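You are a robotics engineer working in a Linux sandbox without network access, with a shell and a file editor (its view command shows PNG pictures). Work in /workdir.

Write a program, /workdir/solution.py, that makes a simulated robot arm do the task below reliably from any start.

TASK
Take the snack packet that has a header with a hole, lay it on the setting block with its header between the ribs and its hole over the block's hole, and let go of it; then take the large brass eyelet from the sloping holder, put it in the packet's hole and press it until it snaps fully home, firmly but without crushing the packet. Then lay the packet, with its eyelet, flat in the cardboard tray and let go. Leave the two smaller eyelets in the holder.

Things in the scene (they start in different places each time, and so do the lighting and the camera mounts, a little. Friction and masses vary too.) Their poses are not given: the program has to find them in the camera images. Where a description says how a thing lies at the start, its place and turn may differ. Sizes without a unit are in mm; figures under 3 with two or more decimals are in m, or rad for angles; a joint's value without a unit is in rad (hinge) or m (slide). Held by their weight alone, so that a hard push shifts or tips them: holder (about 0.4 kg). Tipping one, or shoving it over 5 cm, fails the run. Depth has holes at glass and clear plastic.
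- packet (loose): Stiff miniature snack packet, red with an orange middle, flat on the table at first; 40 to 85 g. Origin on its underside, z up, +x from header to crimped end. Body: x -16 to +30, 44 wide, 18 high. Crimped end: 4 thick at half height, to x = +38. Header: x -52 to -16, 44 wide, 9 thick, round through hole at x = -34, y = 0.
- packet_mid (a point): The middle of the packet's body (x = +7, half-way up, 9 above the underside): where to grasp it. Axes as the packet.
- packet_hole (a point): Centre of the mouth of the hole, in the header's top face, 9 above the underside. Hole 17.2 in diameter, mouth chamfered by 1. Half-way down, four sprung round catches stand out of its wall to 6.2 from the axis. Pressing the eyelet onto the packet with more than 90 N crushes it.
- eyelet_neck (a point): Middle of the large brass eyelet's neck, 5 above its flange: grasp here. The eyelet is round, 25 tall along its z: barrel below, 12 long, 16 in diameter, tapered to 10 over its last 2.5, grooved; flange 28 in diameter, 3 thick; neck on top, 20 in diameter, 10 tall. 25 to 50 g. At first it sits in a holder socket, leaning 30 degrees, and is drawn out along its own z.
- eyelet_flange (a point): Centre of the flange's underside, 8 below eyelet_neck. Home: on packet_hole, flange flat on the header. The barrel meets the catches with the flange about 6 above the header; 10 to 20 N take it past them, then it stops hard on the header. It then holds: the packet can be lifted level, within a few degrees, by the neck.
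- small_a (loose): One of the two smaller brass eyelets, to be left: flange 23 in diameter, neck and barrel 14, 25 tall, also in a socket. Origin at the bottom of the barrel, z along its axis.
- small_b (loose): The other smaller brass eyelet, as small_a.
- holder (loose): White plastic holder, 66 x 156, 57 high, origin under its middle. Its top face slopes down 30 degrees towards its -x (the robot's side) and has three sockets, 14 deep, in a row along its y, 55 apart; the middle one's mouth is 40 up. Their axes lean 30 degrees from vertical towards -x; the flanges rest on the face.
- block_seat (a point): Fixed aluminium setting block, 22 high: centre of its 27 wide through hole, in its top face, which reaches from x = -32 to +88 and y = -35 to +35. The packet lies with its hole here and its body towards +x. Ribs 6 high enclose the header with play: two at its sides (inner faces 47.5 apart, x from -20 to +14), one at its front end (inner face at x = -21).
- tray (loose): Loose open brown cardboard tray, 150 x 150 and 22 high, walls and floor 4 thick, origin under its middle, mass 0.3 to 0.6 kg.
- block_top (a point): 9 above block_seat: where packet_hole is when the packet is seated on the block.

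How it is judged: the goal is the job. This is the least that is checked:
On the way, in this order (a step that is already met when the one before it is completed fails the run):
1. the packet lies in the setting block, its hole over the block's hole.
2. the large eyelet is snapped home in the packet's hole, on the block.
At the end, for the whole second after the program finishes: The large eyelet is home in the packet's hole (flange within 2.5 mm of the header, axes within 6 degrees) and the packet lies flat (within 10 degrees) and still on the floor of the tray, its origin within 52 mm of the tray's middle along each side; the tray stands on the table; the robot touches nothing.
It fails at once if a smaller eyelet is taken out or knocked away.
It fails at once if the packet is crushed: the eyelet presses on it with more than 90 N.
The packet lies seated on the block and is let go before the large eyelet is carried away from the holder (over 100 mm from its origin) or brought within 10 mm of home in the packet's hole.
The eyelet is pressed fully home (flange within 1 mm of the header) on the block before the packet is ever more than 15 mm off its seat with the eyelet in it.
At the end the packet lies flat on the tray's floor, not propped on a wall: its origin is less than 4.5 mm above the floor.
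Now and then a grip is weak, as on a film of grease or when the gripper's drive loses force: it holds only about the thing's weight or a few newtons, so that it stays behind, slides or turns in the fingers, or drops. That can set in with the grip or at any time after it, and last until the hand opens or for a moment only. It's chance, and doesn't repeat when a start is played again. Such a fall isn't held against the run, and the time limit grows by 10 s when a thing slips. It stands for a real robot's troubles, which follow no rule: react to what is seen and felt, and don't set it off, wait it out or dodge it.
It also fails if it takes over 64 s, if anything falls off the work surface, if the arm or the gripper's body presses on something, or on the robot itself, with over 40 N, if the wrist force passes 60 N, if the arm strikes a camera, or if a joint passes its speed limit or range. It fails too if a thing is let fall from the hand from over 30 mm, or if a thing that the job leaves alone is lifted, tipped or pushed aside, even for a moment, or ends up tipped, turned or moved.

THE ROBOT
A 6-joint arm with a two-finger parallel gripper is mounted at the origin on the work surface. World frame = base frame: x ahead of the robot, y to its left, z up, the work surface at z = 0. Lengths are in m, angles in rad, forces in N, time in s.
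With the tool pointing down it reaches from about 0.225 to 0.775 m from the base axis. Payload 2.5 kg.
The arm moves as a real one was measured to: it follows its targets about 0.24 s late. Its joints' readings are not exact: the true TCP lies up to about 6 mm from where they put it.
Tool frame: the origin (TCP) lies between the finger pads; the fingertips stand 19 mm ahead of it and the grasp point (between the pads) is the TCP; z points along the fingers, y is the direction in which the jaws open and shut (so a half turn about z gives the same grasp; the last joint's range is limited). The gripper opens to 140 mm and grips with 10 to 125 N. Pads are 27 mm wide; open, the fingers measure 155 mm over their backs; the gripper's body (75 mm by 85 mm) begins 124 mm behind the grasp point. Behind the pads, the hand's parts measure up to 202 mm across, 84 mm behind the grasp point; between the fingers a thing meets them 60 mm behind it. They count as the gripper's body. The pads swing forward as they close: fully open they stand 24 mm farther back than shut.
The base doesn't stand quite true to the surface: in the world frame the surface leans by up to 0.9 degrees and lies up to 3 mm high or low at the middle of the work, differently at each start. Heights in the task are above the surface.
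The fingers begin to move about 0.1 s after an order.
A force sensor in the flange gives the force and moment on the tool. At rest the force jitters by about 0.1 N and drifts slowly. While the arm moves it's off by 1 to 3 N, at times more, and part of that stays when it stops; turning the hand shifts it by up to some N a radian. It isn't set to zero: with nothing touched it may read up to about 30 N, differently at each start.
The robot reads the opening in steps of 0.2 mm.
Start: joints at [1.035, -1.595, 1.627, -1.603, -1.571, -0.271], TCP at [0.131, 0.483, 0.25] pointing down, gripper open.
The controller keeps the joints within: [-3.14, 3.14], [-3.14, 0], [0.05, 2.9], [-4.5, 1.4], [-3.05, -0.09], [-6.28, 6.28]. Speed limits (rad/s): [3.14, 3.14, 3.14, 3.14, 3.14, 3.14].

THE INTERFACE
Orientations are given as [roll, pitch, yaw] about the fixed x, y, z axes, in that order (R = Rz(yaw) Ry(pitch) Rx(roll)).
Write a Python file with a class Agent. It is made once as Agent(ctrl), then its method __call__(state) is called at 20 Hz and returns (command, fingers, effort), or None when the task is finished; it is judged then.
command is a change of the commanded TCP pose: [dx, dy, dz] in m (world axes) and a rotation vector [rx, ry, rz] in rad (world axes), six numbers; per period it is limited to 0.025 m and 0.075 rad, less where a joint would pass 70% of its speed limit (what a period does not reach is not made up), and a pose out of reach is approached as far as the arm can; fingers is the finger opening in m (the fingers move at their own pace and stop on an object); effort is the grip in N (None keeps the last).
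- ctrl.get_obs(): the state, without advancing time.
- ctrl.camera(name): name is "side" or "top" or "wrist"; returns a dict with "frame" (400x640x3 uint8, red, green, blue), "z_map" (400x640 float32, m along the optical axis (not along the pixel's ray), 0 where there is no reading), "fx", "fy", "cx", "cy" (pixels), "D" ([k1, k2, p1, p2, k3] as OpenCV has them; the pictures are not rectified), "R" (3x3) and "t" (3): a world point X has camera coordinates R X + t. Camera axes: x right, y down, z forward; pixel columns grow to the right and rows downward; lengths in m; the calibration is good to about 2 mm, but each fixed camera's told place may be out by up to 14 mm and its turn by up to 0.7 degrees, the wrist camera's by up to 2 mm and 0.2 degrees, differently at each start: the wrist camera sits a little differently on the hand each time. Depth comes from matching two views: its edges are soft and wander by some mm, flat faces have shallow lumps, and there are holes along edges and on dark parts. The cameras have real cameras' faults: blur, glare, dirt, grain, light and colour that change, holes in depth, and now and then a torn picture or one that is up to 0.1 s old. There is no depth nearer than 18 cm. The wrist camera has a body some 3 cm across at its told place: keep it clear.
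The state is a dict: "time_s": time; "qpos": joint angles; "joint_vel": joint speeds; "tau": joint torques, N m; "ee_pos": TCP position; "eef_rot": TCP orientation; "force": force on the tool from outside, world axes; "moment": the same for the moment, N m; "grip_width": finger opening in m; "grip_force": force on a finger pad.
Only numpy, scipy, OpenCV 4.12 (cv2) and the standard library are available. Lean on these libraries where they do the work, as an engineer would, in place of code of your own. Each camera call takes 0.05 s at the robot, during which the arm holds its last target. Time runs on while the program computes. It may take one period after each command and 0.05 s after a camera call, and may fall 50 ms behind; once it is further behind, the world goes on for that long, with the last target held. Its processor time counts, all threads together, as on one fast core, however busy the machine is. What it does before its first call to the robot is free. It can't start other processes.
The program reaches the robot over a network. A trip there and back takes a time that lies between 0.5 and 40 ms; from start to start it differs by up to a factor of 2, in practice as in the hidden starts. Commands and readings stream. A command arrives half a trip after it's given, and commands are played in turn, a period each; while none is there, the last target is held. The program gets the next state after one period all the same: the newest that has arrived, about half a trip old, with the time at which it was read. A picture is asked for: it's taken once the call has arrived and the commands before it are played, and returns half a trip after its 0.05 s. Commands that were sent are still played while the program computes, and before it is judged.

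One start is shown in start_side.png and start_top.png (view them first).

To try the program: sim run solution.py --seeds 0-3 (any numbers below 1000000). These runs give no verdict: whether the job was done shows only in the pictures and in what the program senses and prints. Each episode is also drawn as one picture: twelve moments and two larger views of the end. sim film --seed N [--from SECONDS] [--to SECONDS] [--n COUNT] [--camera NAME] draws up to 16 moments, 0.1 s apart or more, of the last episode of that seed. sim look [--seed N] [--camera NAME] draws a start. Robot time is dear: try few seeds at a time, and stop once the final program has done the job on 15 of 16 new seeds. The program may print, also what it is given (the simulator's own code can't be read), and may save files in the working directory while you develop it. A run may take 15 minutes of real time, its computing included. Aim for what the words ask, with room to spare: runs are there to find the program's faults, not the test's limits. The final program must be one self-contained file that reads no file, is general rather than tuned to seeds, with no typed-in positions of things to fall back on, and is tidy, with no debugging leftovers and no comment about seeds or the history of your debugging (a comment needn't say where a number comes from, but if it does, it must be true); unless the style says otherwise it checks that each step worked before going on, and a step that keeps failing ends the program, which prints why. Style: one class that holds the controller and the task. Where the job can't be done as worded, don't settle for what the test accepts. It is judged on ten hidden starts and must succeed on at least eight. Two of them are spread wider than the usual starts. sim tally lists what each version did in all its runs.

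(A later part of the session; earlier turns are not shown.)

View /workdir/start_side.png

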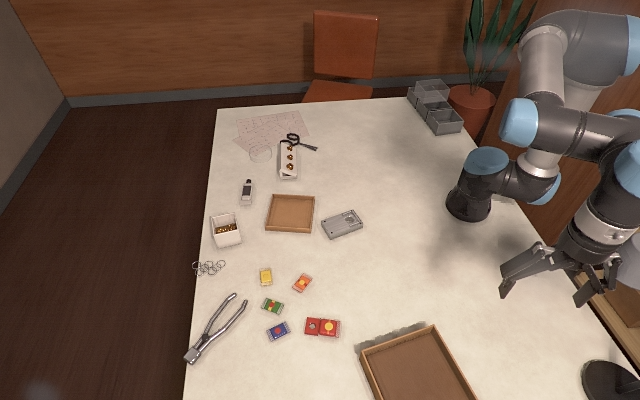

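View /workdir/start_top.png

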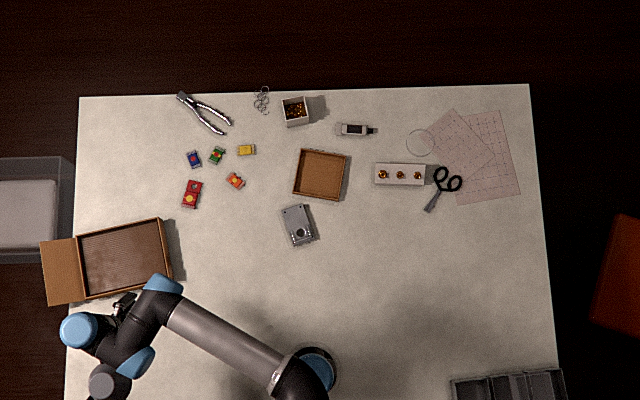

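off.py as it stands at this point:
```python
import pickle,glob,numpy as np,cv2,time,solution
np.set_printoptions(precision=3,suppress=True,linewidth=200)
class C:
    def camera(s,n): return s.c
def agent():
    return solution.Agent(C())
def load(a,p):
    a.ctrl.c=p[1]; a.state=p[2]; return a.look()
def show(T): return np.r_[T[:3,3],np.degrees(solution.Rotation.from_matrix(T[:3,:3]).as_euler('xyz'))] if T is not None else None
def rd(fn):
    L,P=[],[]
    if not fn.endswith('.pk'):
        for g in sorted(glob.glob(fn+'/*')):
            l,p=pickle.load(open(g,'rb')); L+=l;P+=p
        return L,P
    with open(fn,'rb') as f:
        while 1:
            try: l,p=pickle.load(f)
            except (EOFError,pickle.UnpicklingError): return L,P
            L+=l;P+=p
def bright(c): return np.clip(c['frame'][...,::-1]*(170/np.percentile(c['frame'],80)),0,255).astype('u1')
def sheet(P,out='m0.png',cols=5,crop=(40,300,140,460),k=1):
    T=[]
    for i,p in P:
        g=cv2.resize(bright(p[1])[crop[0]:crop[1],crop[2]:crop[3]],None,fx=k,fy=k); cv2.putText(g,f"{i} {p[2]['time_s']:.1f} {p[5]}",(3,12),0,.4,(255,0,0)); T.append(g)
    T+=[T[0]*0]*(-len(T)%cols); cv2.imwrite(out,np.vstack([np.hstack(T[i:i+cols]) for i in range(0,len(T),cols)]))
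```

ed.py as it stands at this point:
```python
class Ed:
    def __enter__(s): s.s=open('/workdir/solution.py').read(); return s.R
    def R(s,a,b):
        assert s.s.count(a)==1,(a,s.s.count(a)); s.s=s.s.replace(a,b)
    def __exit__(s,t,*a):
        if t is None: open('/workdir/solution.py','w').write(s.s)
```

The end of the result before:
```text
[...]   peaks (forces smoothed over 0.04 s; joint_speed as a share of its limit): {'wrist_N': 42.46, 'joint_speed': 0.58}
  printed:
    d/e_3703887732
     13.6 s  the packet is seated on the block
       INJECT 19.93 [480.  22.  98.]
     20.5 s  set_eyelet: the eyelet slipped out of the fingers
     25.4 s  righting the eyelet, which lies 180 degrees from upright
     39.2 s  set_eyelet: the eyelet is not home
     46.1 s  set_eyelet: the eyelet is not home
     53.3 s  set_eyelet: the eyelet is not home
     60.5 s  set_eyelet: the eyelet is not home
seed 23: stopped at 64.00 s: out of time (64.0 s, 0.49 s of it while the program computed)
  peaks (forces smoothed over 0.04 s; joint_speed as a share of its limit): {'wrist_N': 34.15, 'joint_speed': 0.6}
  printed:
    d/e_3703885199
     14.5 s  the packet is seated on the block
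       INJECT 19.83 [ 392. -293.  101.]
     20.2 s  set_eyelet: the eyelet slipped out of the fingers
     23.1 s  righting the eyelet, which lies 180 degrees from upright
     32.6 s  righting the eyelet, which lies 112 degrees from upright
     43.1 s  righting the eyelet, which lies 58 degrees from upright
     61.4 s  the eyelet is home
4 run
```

```bash
cd /workdir; python3 - <<'E'
from off import *
L,P=rd('d/e_3703887732'); Q=[(i,p) for i,p in enumerate(P) if 20<p[2]['time_s']<46]
Q=[q for k,q in enumerate(Q) if k==0 or q[1][2]['time_s']!=Q[k-1][1][2]['time_s']]
sheet(Q[:12],cols=4,crop=(40,260,160,480),k=1.4)
E
```

View /workdir/m0.png

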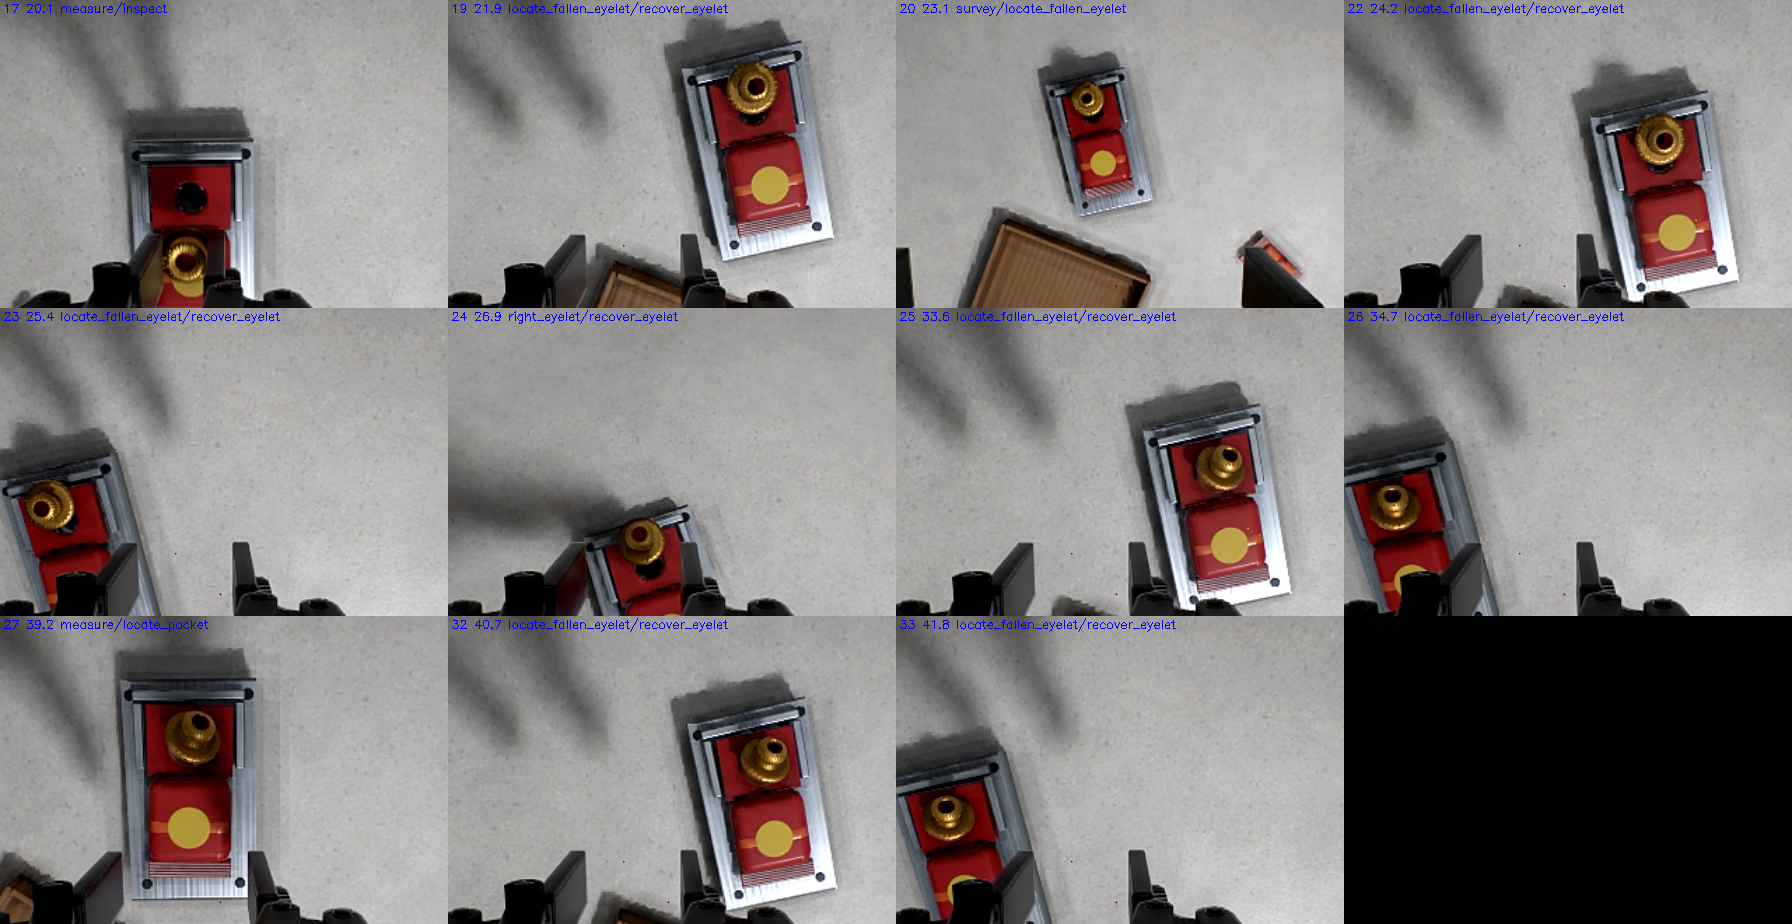

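```bash
cd /workdir; python3 - <<'E'
from ed import *
with Ed() as R:
    R("""            if self.is_in_hole(eyelet):
                return eyelet
            grasp =""","""            if sure and self.is_in_hole(eyelet):
                return eyelet
            perched = not upright and (np.linalg.inv(self.table) @ eyelet)[2, 3] > BLOCK_HEIGHT
            grasp =""")
    R("if not sure or self.obstruction","if perched or not sure or self.obstruction")
    R("""        fingers = (z < self.fingertip(opening) + 0.5) & (abs(x) < PAD_WIDTH / 2 + 1) & (
            abs(y) < opening / 2 + FINGER_THICKNESS + 1)
""","""        back = opening / 2 + FINGER_THICKNESS
        fingers = (z < self.fingertip(opening) + 0.5) & (abs(x) < PAD_WIDTH / 2 + 1) & (abs(y) < back + 1)
""")
    R("        ground = np.median([yellow[0]","\n        # The tray and the packet's print are yellowish too, but lie lower than the eyelet.\n        ground = np.median([yellow[0]")
    R("""        parts = [np.vstack([self.circle(0, radius - 0.7""","""
        # Drawn a little small, since the dark rim is missing from the blobs.
        parts = [np.vstack([self.circle(0, radius - 0.7""")
E
sim run solution.py --seeds 1000-1007
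```

```text
seed 1000: ran (37.65 s, 0.47 s of it while the program computed)
  peaks (forces smoothed over 0.04 s; joint_speed as a share of its limit): {'wrist_N': 35.14, 'joint_speed': 0.58}
  printed:
     13.2 s  the packet is seated on the block
     17.7 s  set_eyelet: the eyelet slipped out of the fingers
     29.5 s  the eyelet is home
     36.0 s  done: the packet lies flat in the tray with its eyelet home
seed 1001: ran (34.55 s, 0.51 s of it while the program computed)
  peaks (forces smoothed over 0.04 s; joint_speed as a share of its limit): {'wrist_N': 35.59, 'joint_speed': 0.58}
  printed:
     13.8 s  the packet is seated on the block
     26.3 s  the eyelet is home
     32.9 s  done: the packet lies flat in the tray with its eyelet home
seed 1002: ran (32.46 s, 0.47 s of it while the program computed)
  peaks (forces smoothed over 0.04 s; joint_speed as a share of its limit): {'wrist_N': 34.8, 'joint_speed': 0.58}
  printed:
     13.0 s  the packet is seated on the block
     24.2 s  the eyelet is home
     30.8 s  done: the packet lies flat in the tray with its eyelet home
seed 1003: ran (31.08 s, 0.55 s of it while the program computed)
  peaks (forces smoothed over 0.04 s; joint_speed as a share of its limit): {'wrist_N': 33.6, 'joint_speed': 0.58}
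  printed:
     11.7 s  the packet is seated on the block
     23.1 s  the eyelet is home
     29.4 s  done: the packet lies flat in the tray with its eyelet home
seed 1004: ran (31.22 s, 0.46 s of it while the program computed)
  peaks (forces smoothed over 0.04 s; joint_speed as a share of its limit): {'wrist_N': 33.5, 'joint_speed': 0.58}
  printed:
     11.4 s  the packet is seated on the block
     23.2 s  the eyelet is home
     29.6 s  done: the packet lies flat in the tray with its eyelet home
seed 1005: ran (32.0 s, 0.45 s of it while the program computed)
  peaks (forces smoothed over 0.04 s; joint_speed as a share of its limit): {'wrist_N': 34.12, 'joint_speed': 0.58}
  printed:
     12.2 s  the packet is seated on the block
     23.9 s  the eyelet is home
     30.3 s  done: the packet lies flat in the tray with its eyelet home
seed 1006: ran (33.03 s, 0.44 s of it while the program computed)
  peaks (forces smoothed over 0.04 s; joint_speed as a share of its limit): {'wrist_N': 35.5, 'joint_speed': 0.59}
  printed:
     12.2 s  the packet is seated on the block
     24.6 s  the eyelet is home
     31.4 s  done: the packet lies flat in the tray with its eyelet home
seed 1007: ran (31.72 s, 0.49 s of it while the program computed)
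  peaks (forces smoothed over 0.04 s; joint_speed as a share of its limit): {'wrist_N': 34.23, 'joint_speed': 0.58}
  printed:
     11.3 s  the packet is seated on the block
     23.6 s  the eyelet is home
     30.1 s  done: the packet lies flat in the tray with its eyelet home
seed 1000 drawn, picture: /workdir/pics/film_53_1000.png
seed 1001 drawn, picture: /workdir/pics/film_53_1001.png
seed 1002 drawn, picture: /workdir/pics/film_53_1002.png
seed 1003 drawn, picture: /workdir/pics/film_53_1003.png
seed 1004 drawn, picture: /workdir/pics/film_53_1004.png
seed 1005 drawn, picture: /workdir/pics/film_53_1005.png
seed 1006 drawn, picture: /workdir/pics/film_53_1006.png
seed 1007 drawn, picture: /workdir/pics/film_53_1007.png
8 run
```

```bash
cd /workdir; sim run solution.py --seeds 1008-1015 | grep -v drawn; python3 - <<'E'
import cv2,glob,numpy as np
for k in range(2):
    T=[]
    for s in range(1000+8*k,1008+8*k):
        im=cv2.imread(glob.glob(f'pics/film_*_{s}.png')[0])[675:]
        t=np.hstack([im[40:380,120:460],cv2.resize(im[70:290,760:1120],(556,340))]); cv2.putText(t,str(s),(5,20),0,.7,(0,255,255),2); T.append(t)
    cv2.imwrite(f'm{k}.png',np.vstack([np.hstack(T[i:i+2]) for i in range(0,8,2)]))
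E
```

View /workdir/m0.png

View /workdir/m1.png

```text
seed 1008: ran (33.17 s, 0.42 s of it while the program computed)
  peaks (forces smoothed over 0.04 s; joint_speed as a share of its limit): {'wrist_N': 36.94, 'joint_speed': 0.58}
  printed:
     12.4 s  the packet is seated on the block
     24.8 s  the eyelet is home
     31.5 s  done: the packet lies flat in the tray with its eyelet home
seed 1009: ran (34.03 s, 0.47 s of it while the program computed)
  peaks (forces smoothed over 0.04 s; joint_speed as a share of its limit): {'wrist_N': 33.27, 'joint_speed': 0.58}
  printed:
     13.9 s  the packet is seated on the block
     26.3 s  the eyelet is home
     32.4 s  done: the packet lies flat in the tray with its eyelet home
seed 1010: ran (35.13 s, 0.43 s of it while the program computed)
  peaks (forces smoothed over 0.04 s; joint_speed as a share of its limit): {'wrist_N': 33.9, 'joint_speed': 0.58}
  printed:
     14.4 s  the packet is seated on the block
     26.9 s  the eyelet is home
     33.5 s  done: the packet lies flat in the tray with its eyelet home
seed 1011: ran (31.37 s, 0.42 s of it while the program computed)
  peaks (forces smoothed over 0.04 s; joint_speed as a share of its limit): {'wrist_N': 34.03, 'joint_speed': 0.58}
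  printed:
     11.6 s  the packet is seated on the block
     23.2 s  the eyelet is home
     29.7 s  done: the packet lies flat in the tray with its eyelet home
seed 1012: ran (32.44 s, 0.48 s of it while the program computed)
  peaks (forces smoothed over 0.04 s; joint_speed as a share of its limit): {'wrist_N': 34.2, 'joint_speed': 0.58}
  printed:
     11.3 s  the packet is seated on the block
     24.3 s  the eyelet is home
     30.8 s  done: the packet lies flat in the tray with its eyelet home
seed 1013: ran (34.12 s, 0.42 s of it while the program computed)
  peaks (forces smoothed over 0.04 s; joint_speed as a share of its limit): {'wrist_N': 33.48, 'joint_speed': 0.58}
  printed:
     13.7 s  the packet is seated on the block
     25.9 s  the eyelet is home
     32.4 s  done: the packet lies flat in the tray with its eyelet home
seed 1014: ran (33.21 s, 0.42 s of it while the program computed)
  peaks (forces smoothed over 0.04 s; joint_speed as a share of its limit): {'wrist_N': 34.05, 'joint_speed': 0.58}
  printed:
     11.7 s  the packet is seated on the block
     24.8 s  the eyelet is home
     31.5 s  done: the packet lies flat in the tray with its eyelet home
seed 1015: ran (35.38 s, 0.47 s of it while the program computed)
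  peaks (forces smoothed over 0.04 s; joint_speed as a share of its limit): {'wrist_N': 33.49, 'joint_speed': 0.58}
  printed:
     14.7 s  the packet is seated on the block
     27.3 s  the eyelet is home
     33.7 s  done: the packet lies flat in the tray with its eyelet home
8 run
```

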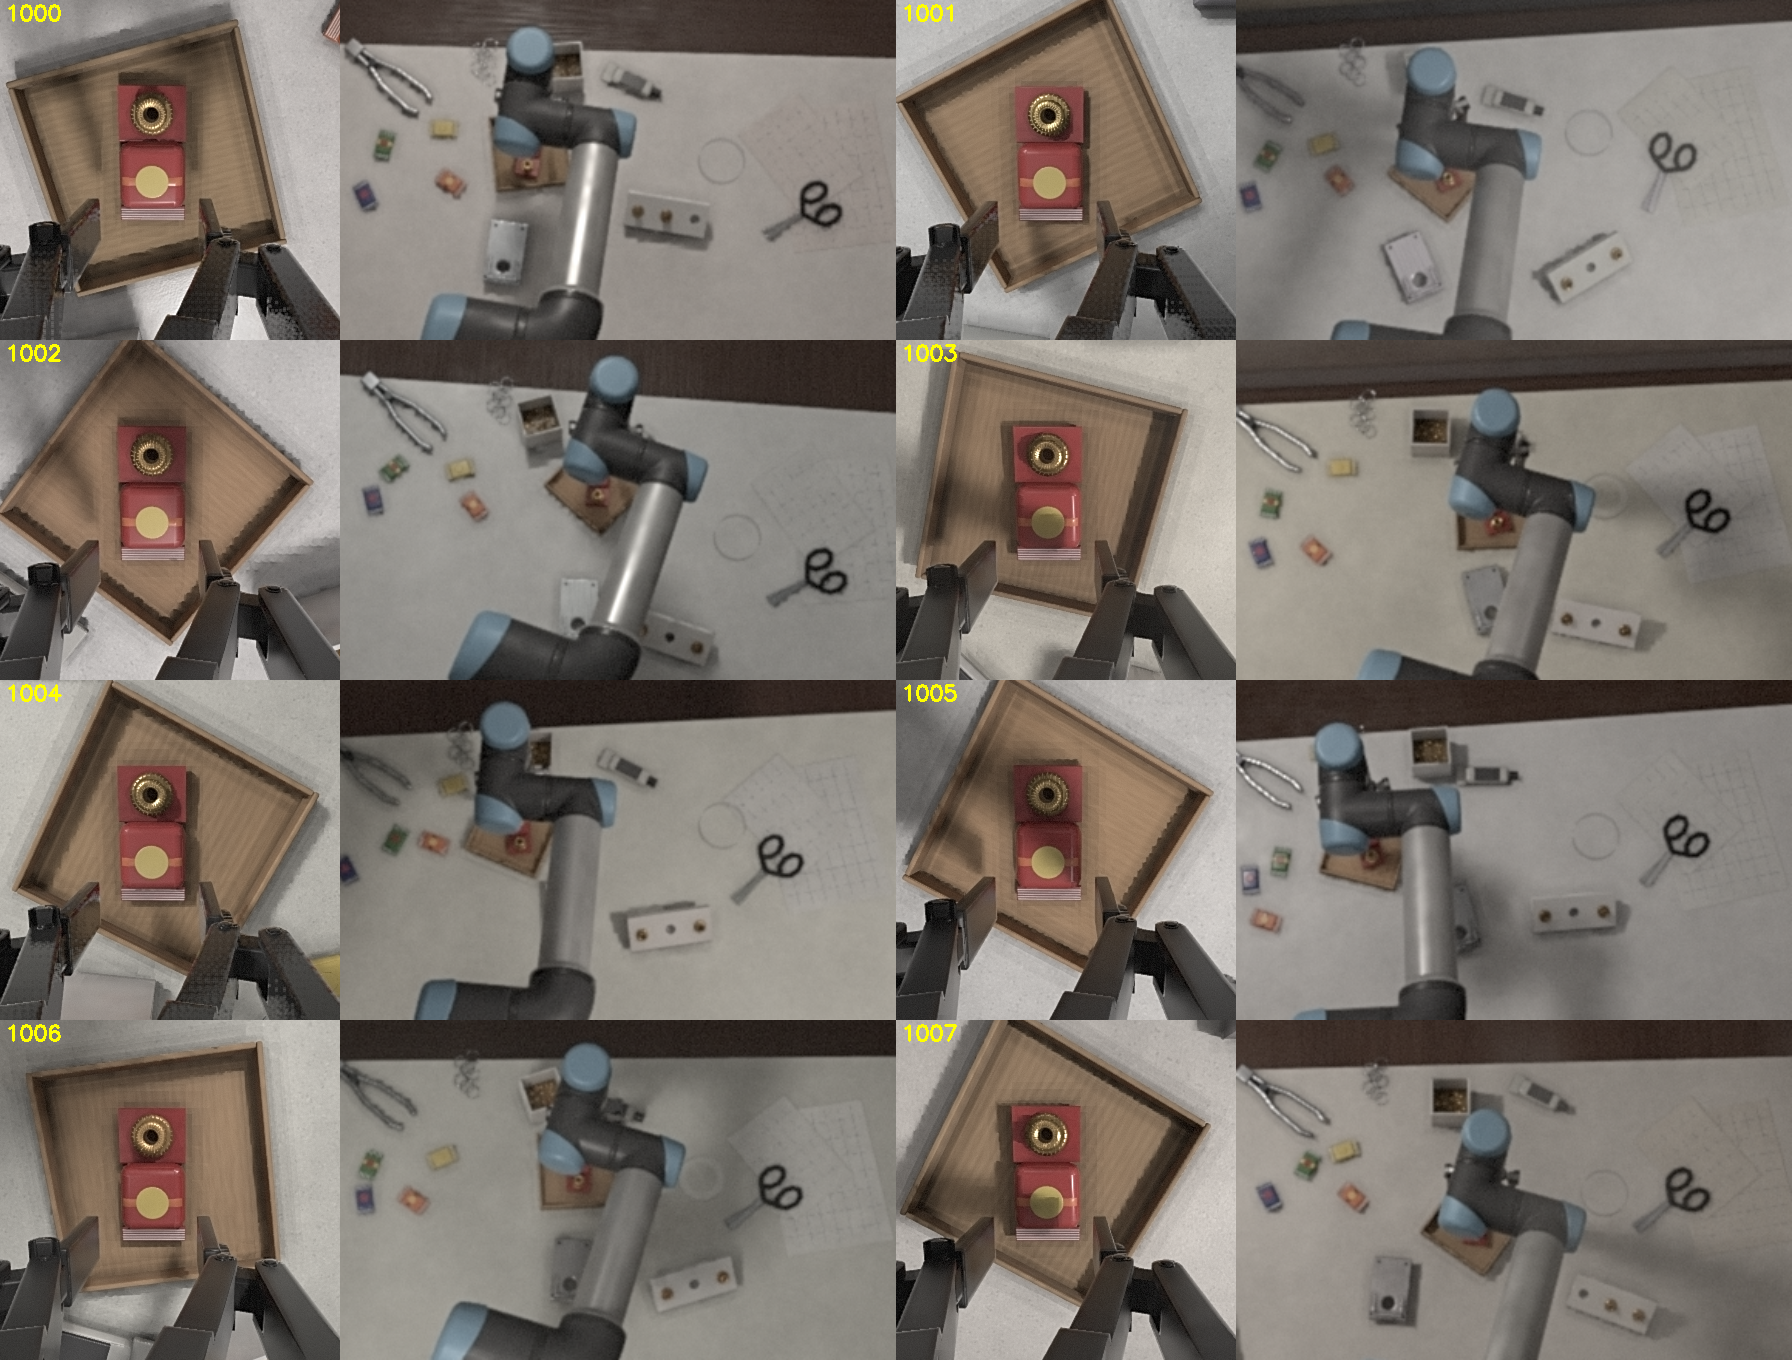

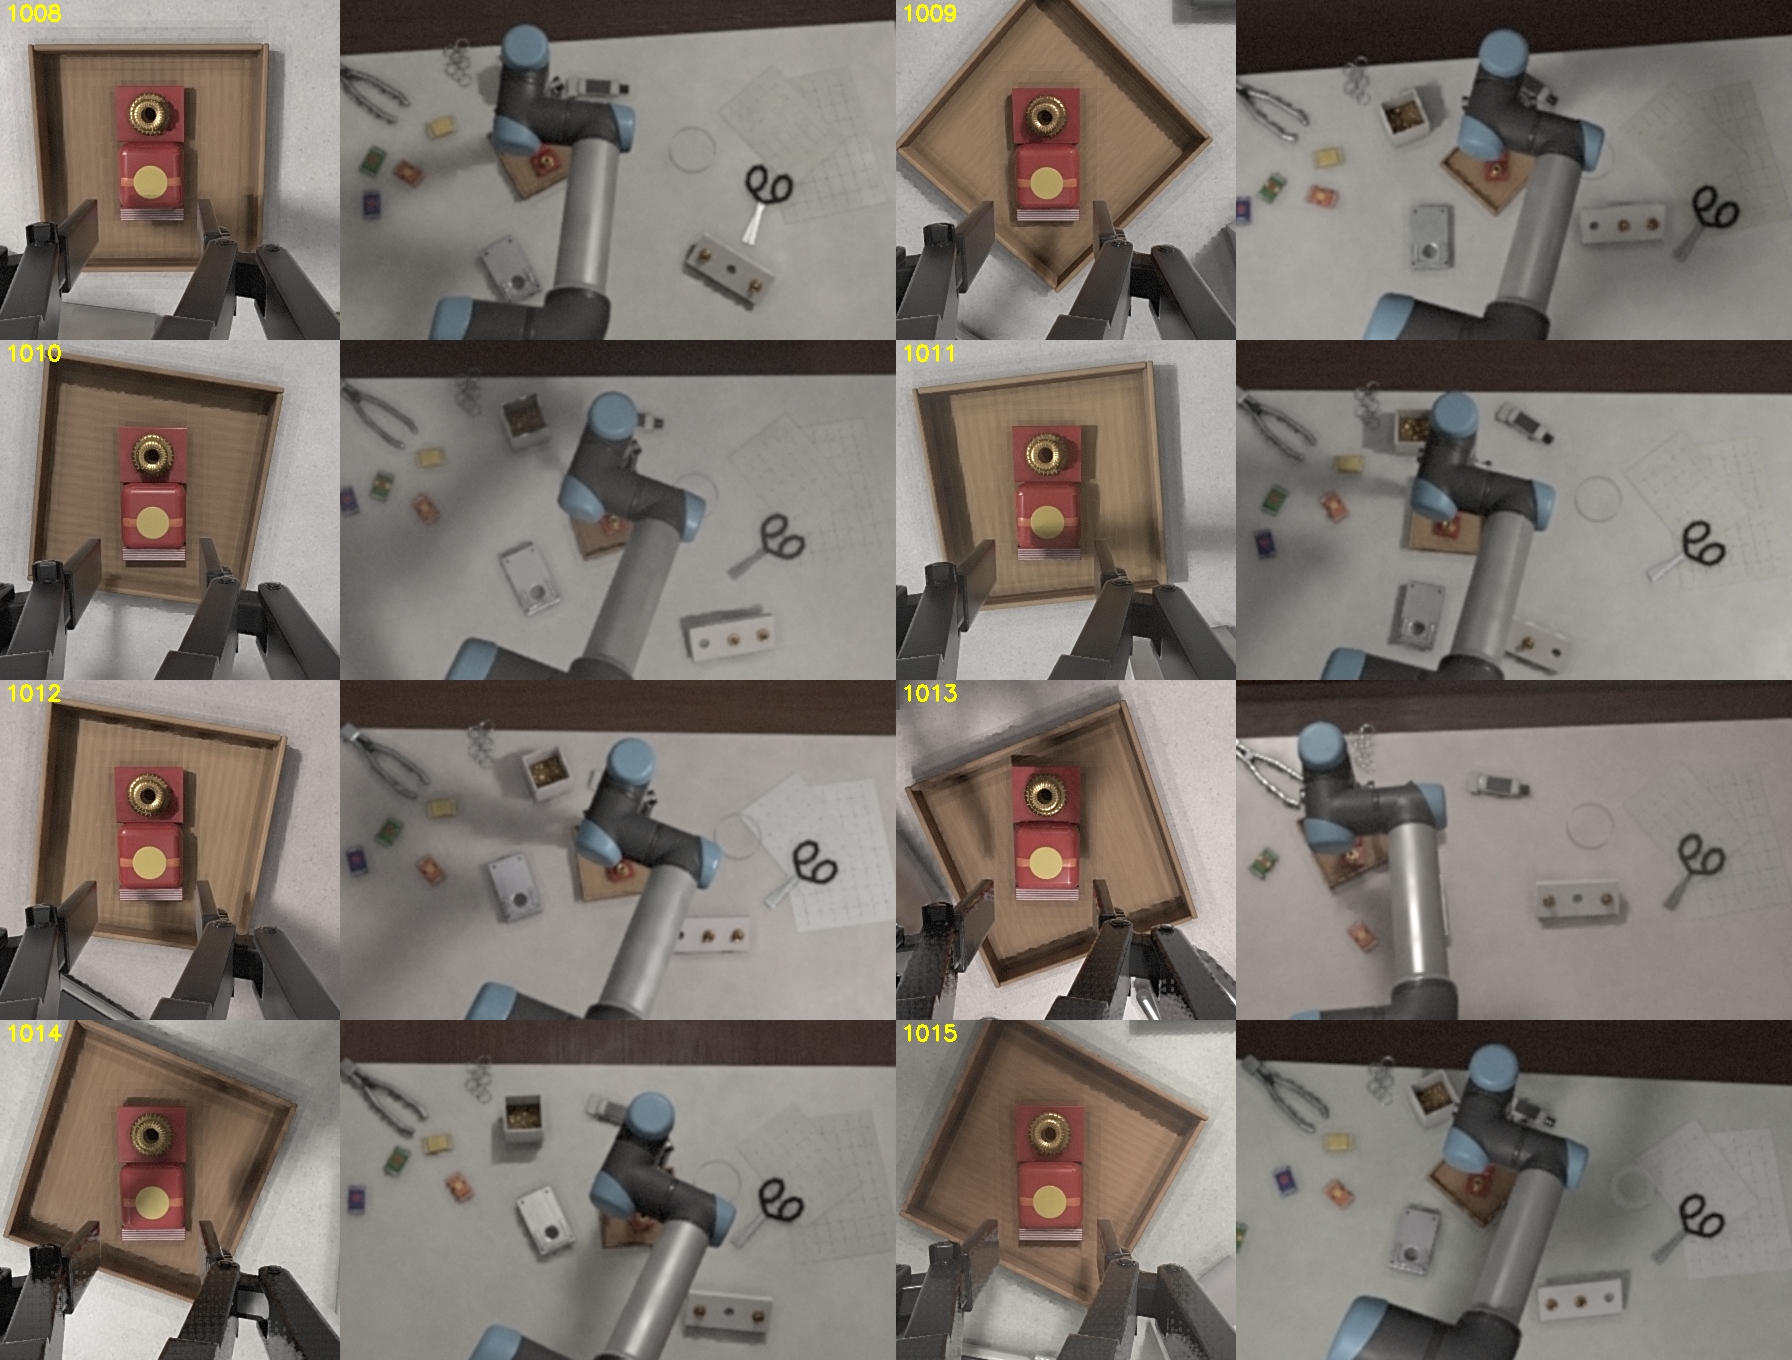

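```bash
cd /workdir; sim tally | tail -30; grep -ci "dbg\|seed\|open(" solution.py; grep -c "^class " solution.py; wc -l solution.py; rm -rf d __pycache__ m?.png o?.txt t[0-9]*.py v*.py probe*.py base.py id.py ed.py off.py; mkdir -p tests; mv dev.py drop.py drop.json err.py tests/; rm -r tests; ls
```

```text
version 1, probe.py: 1 runs, on seeds 1; peak wrist force 1 N, highest fall 0 mm, largest shift of a thing to be left alone 0 mm
version 2, probe2.py: 8 runs, on seeds 4-11; peak wrist force 1 N, highest fall 0 mm, largest shift of a thing to be left alone 0 mm
version 3, probe3.py: 3 runs, on seeds 5,8,10; peak wrist force 30 N, highest fall 0 mm, largest shift of a thing to be left alone 0 mm
version 4, dev.py: 6 runs, on seeds 0-1; peak wrist force 33 N, highest fall 1 mm, largest shift of a thing to be left alone 2 mm
version 5, dev.py: 8 runs, on seeds 2-9; peak wrist force 37 N, highest fall 0 mm, largest shift of a thing to be left alone 1 mm
version 6, drop.py: 16 runs, on seeds 10-17,20-23; peak wrist force 62 N, highest fall 58 mm, largest shift of a thing to be left alone 8 mm
version 7, err.py: 2 runs, on seeds 15,18; peak wrist force 34 N, highest fall 1 mm, largest shift of a thing to be left alone 1 mm
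version 8, err.py: 1 runs, on seeds 19; peak wrist force 35 N, highest fall 1 mm, largest shift of a thing to be left alone 0 mm
version 9, solution.py as it stands: 16 runs, on seeds 1000-1015; peak wrist force 37 N, highest fall 2 mm, largest shift of a thing to be left alone 1 mm
0
1
1068 solution.py
pics
solution.py
start_side.png
start_top.png
```

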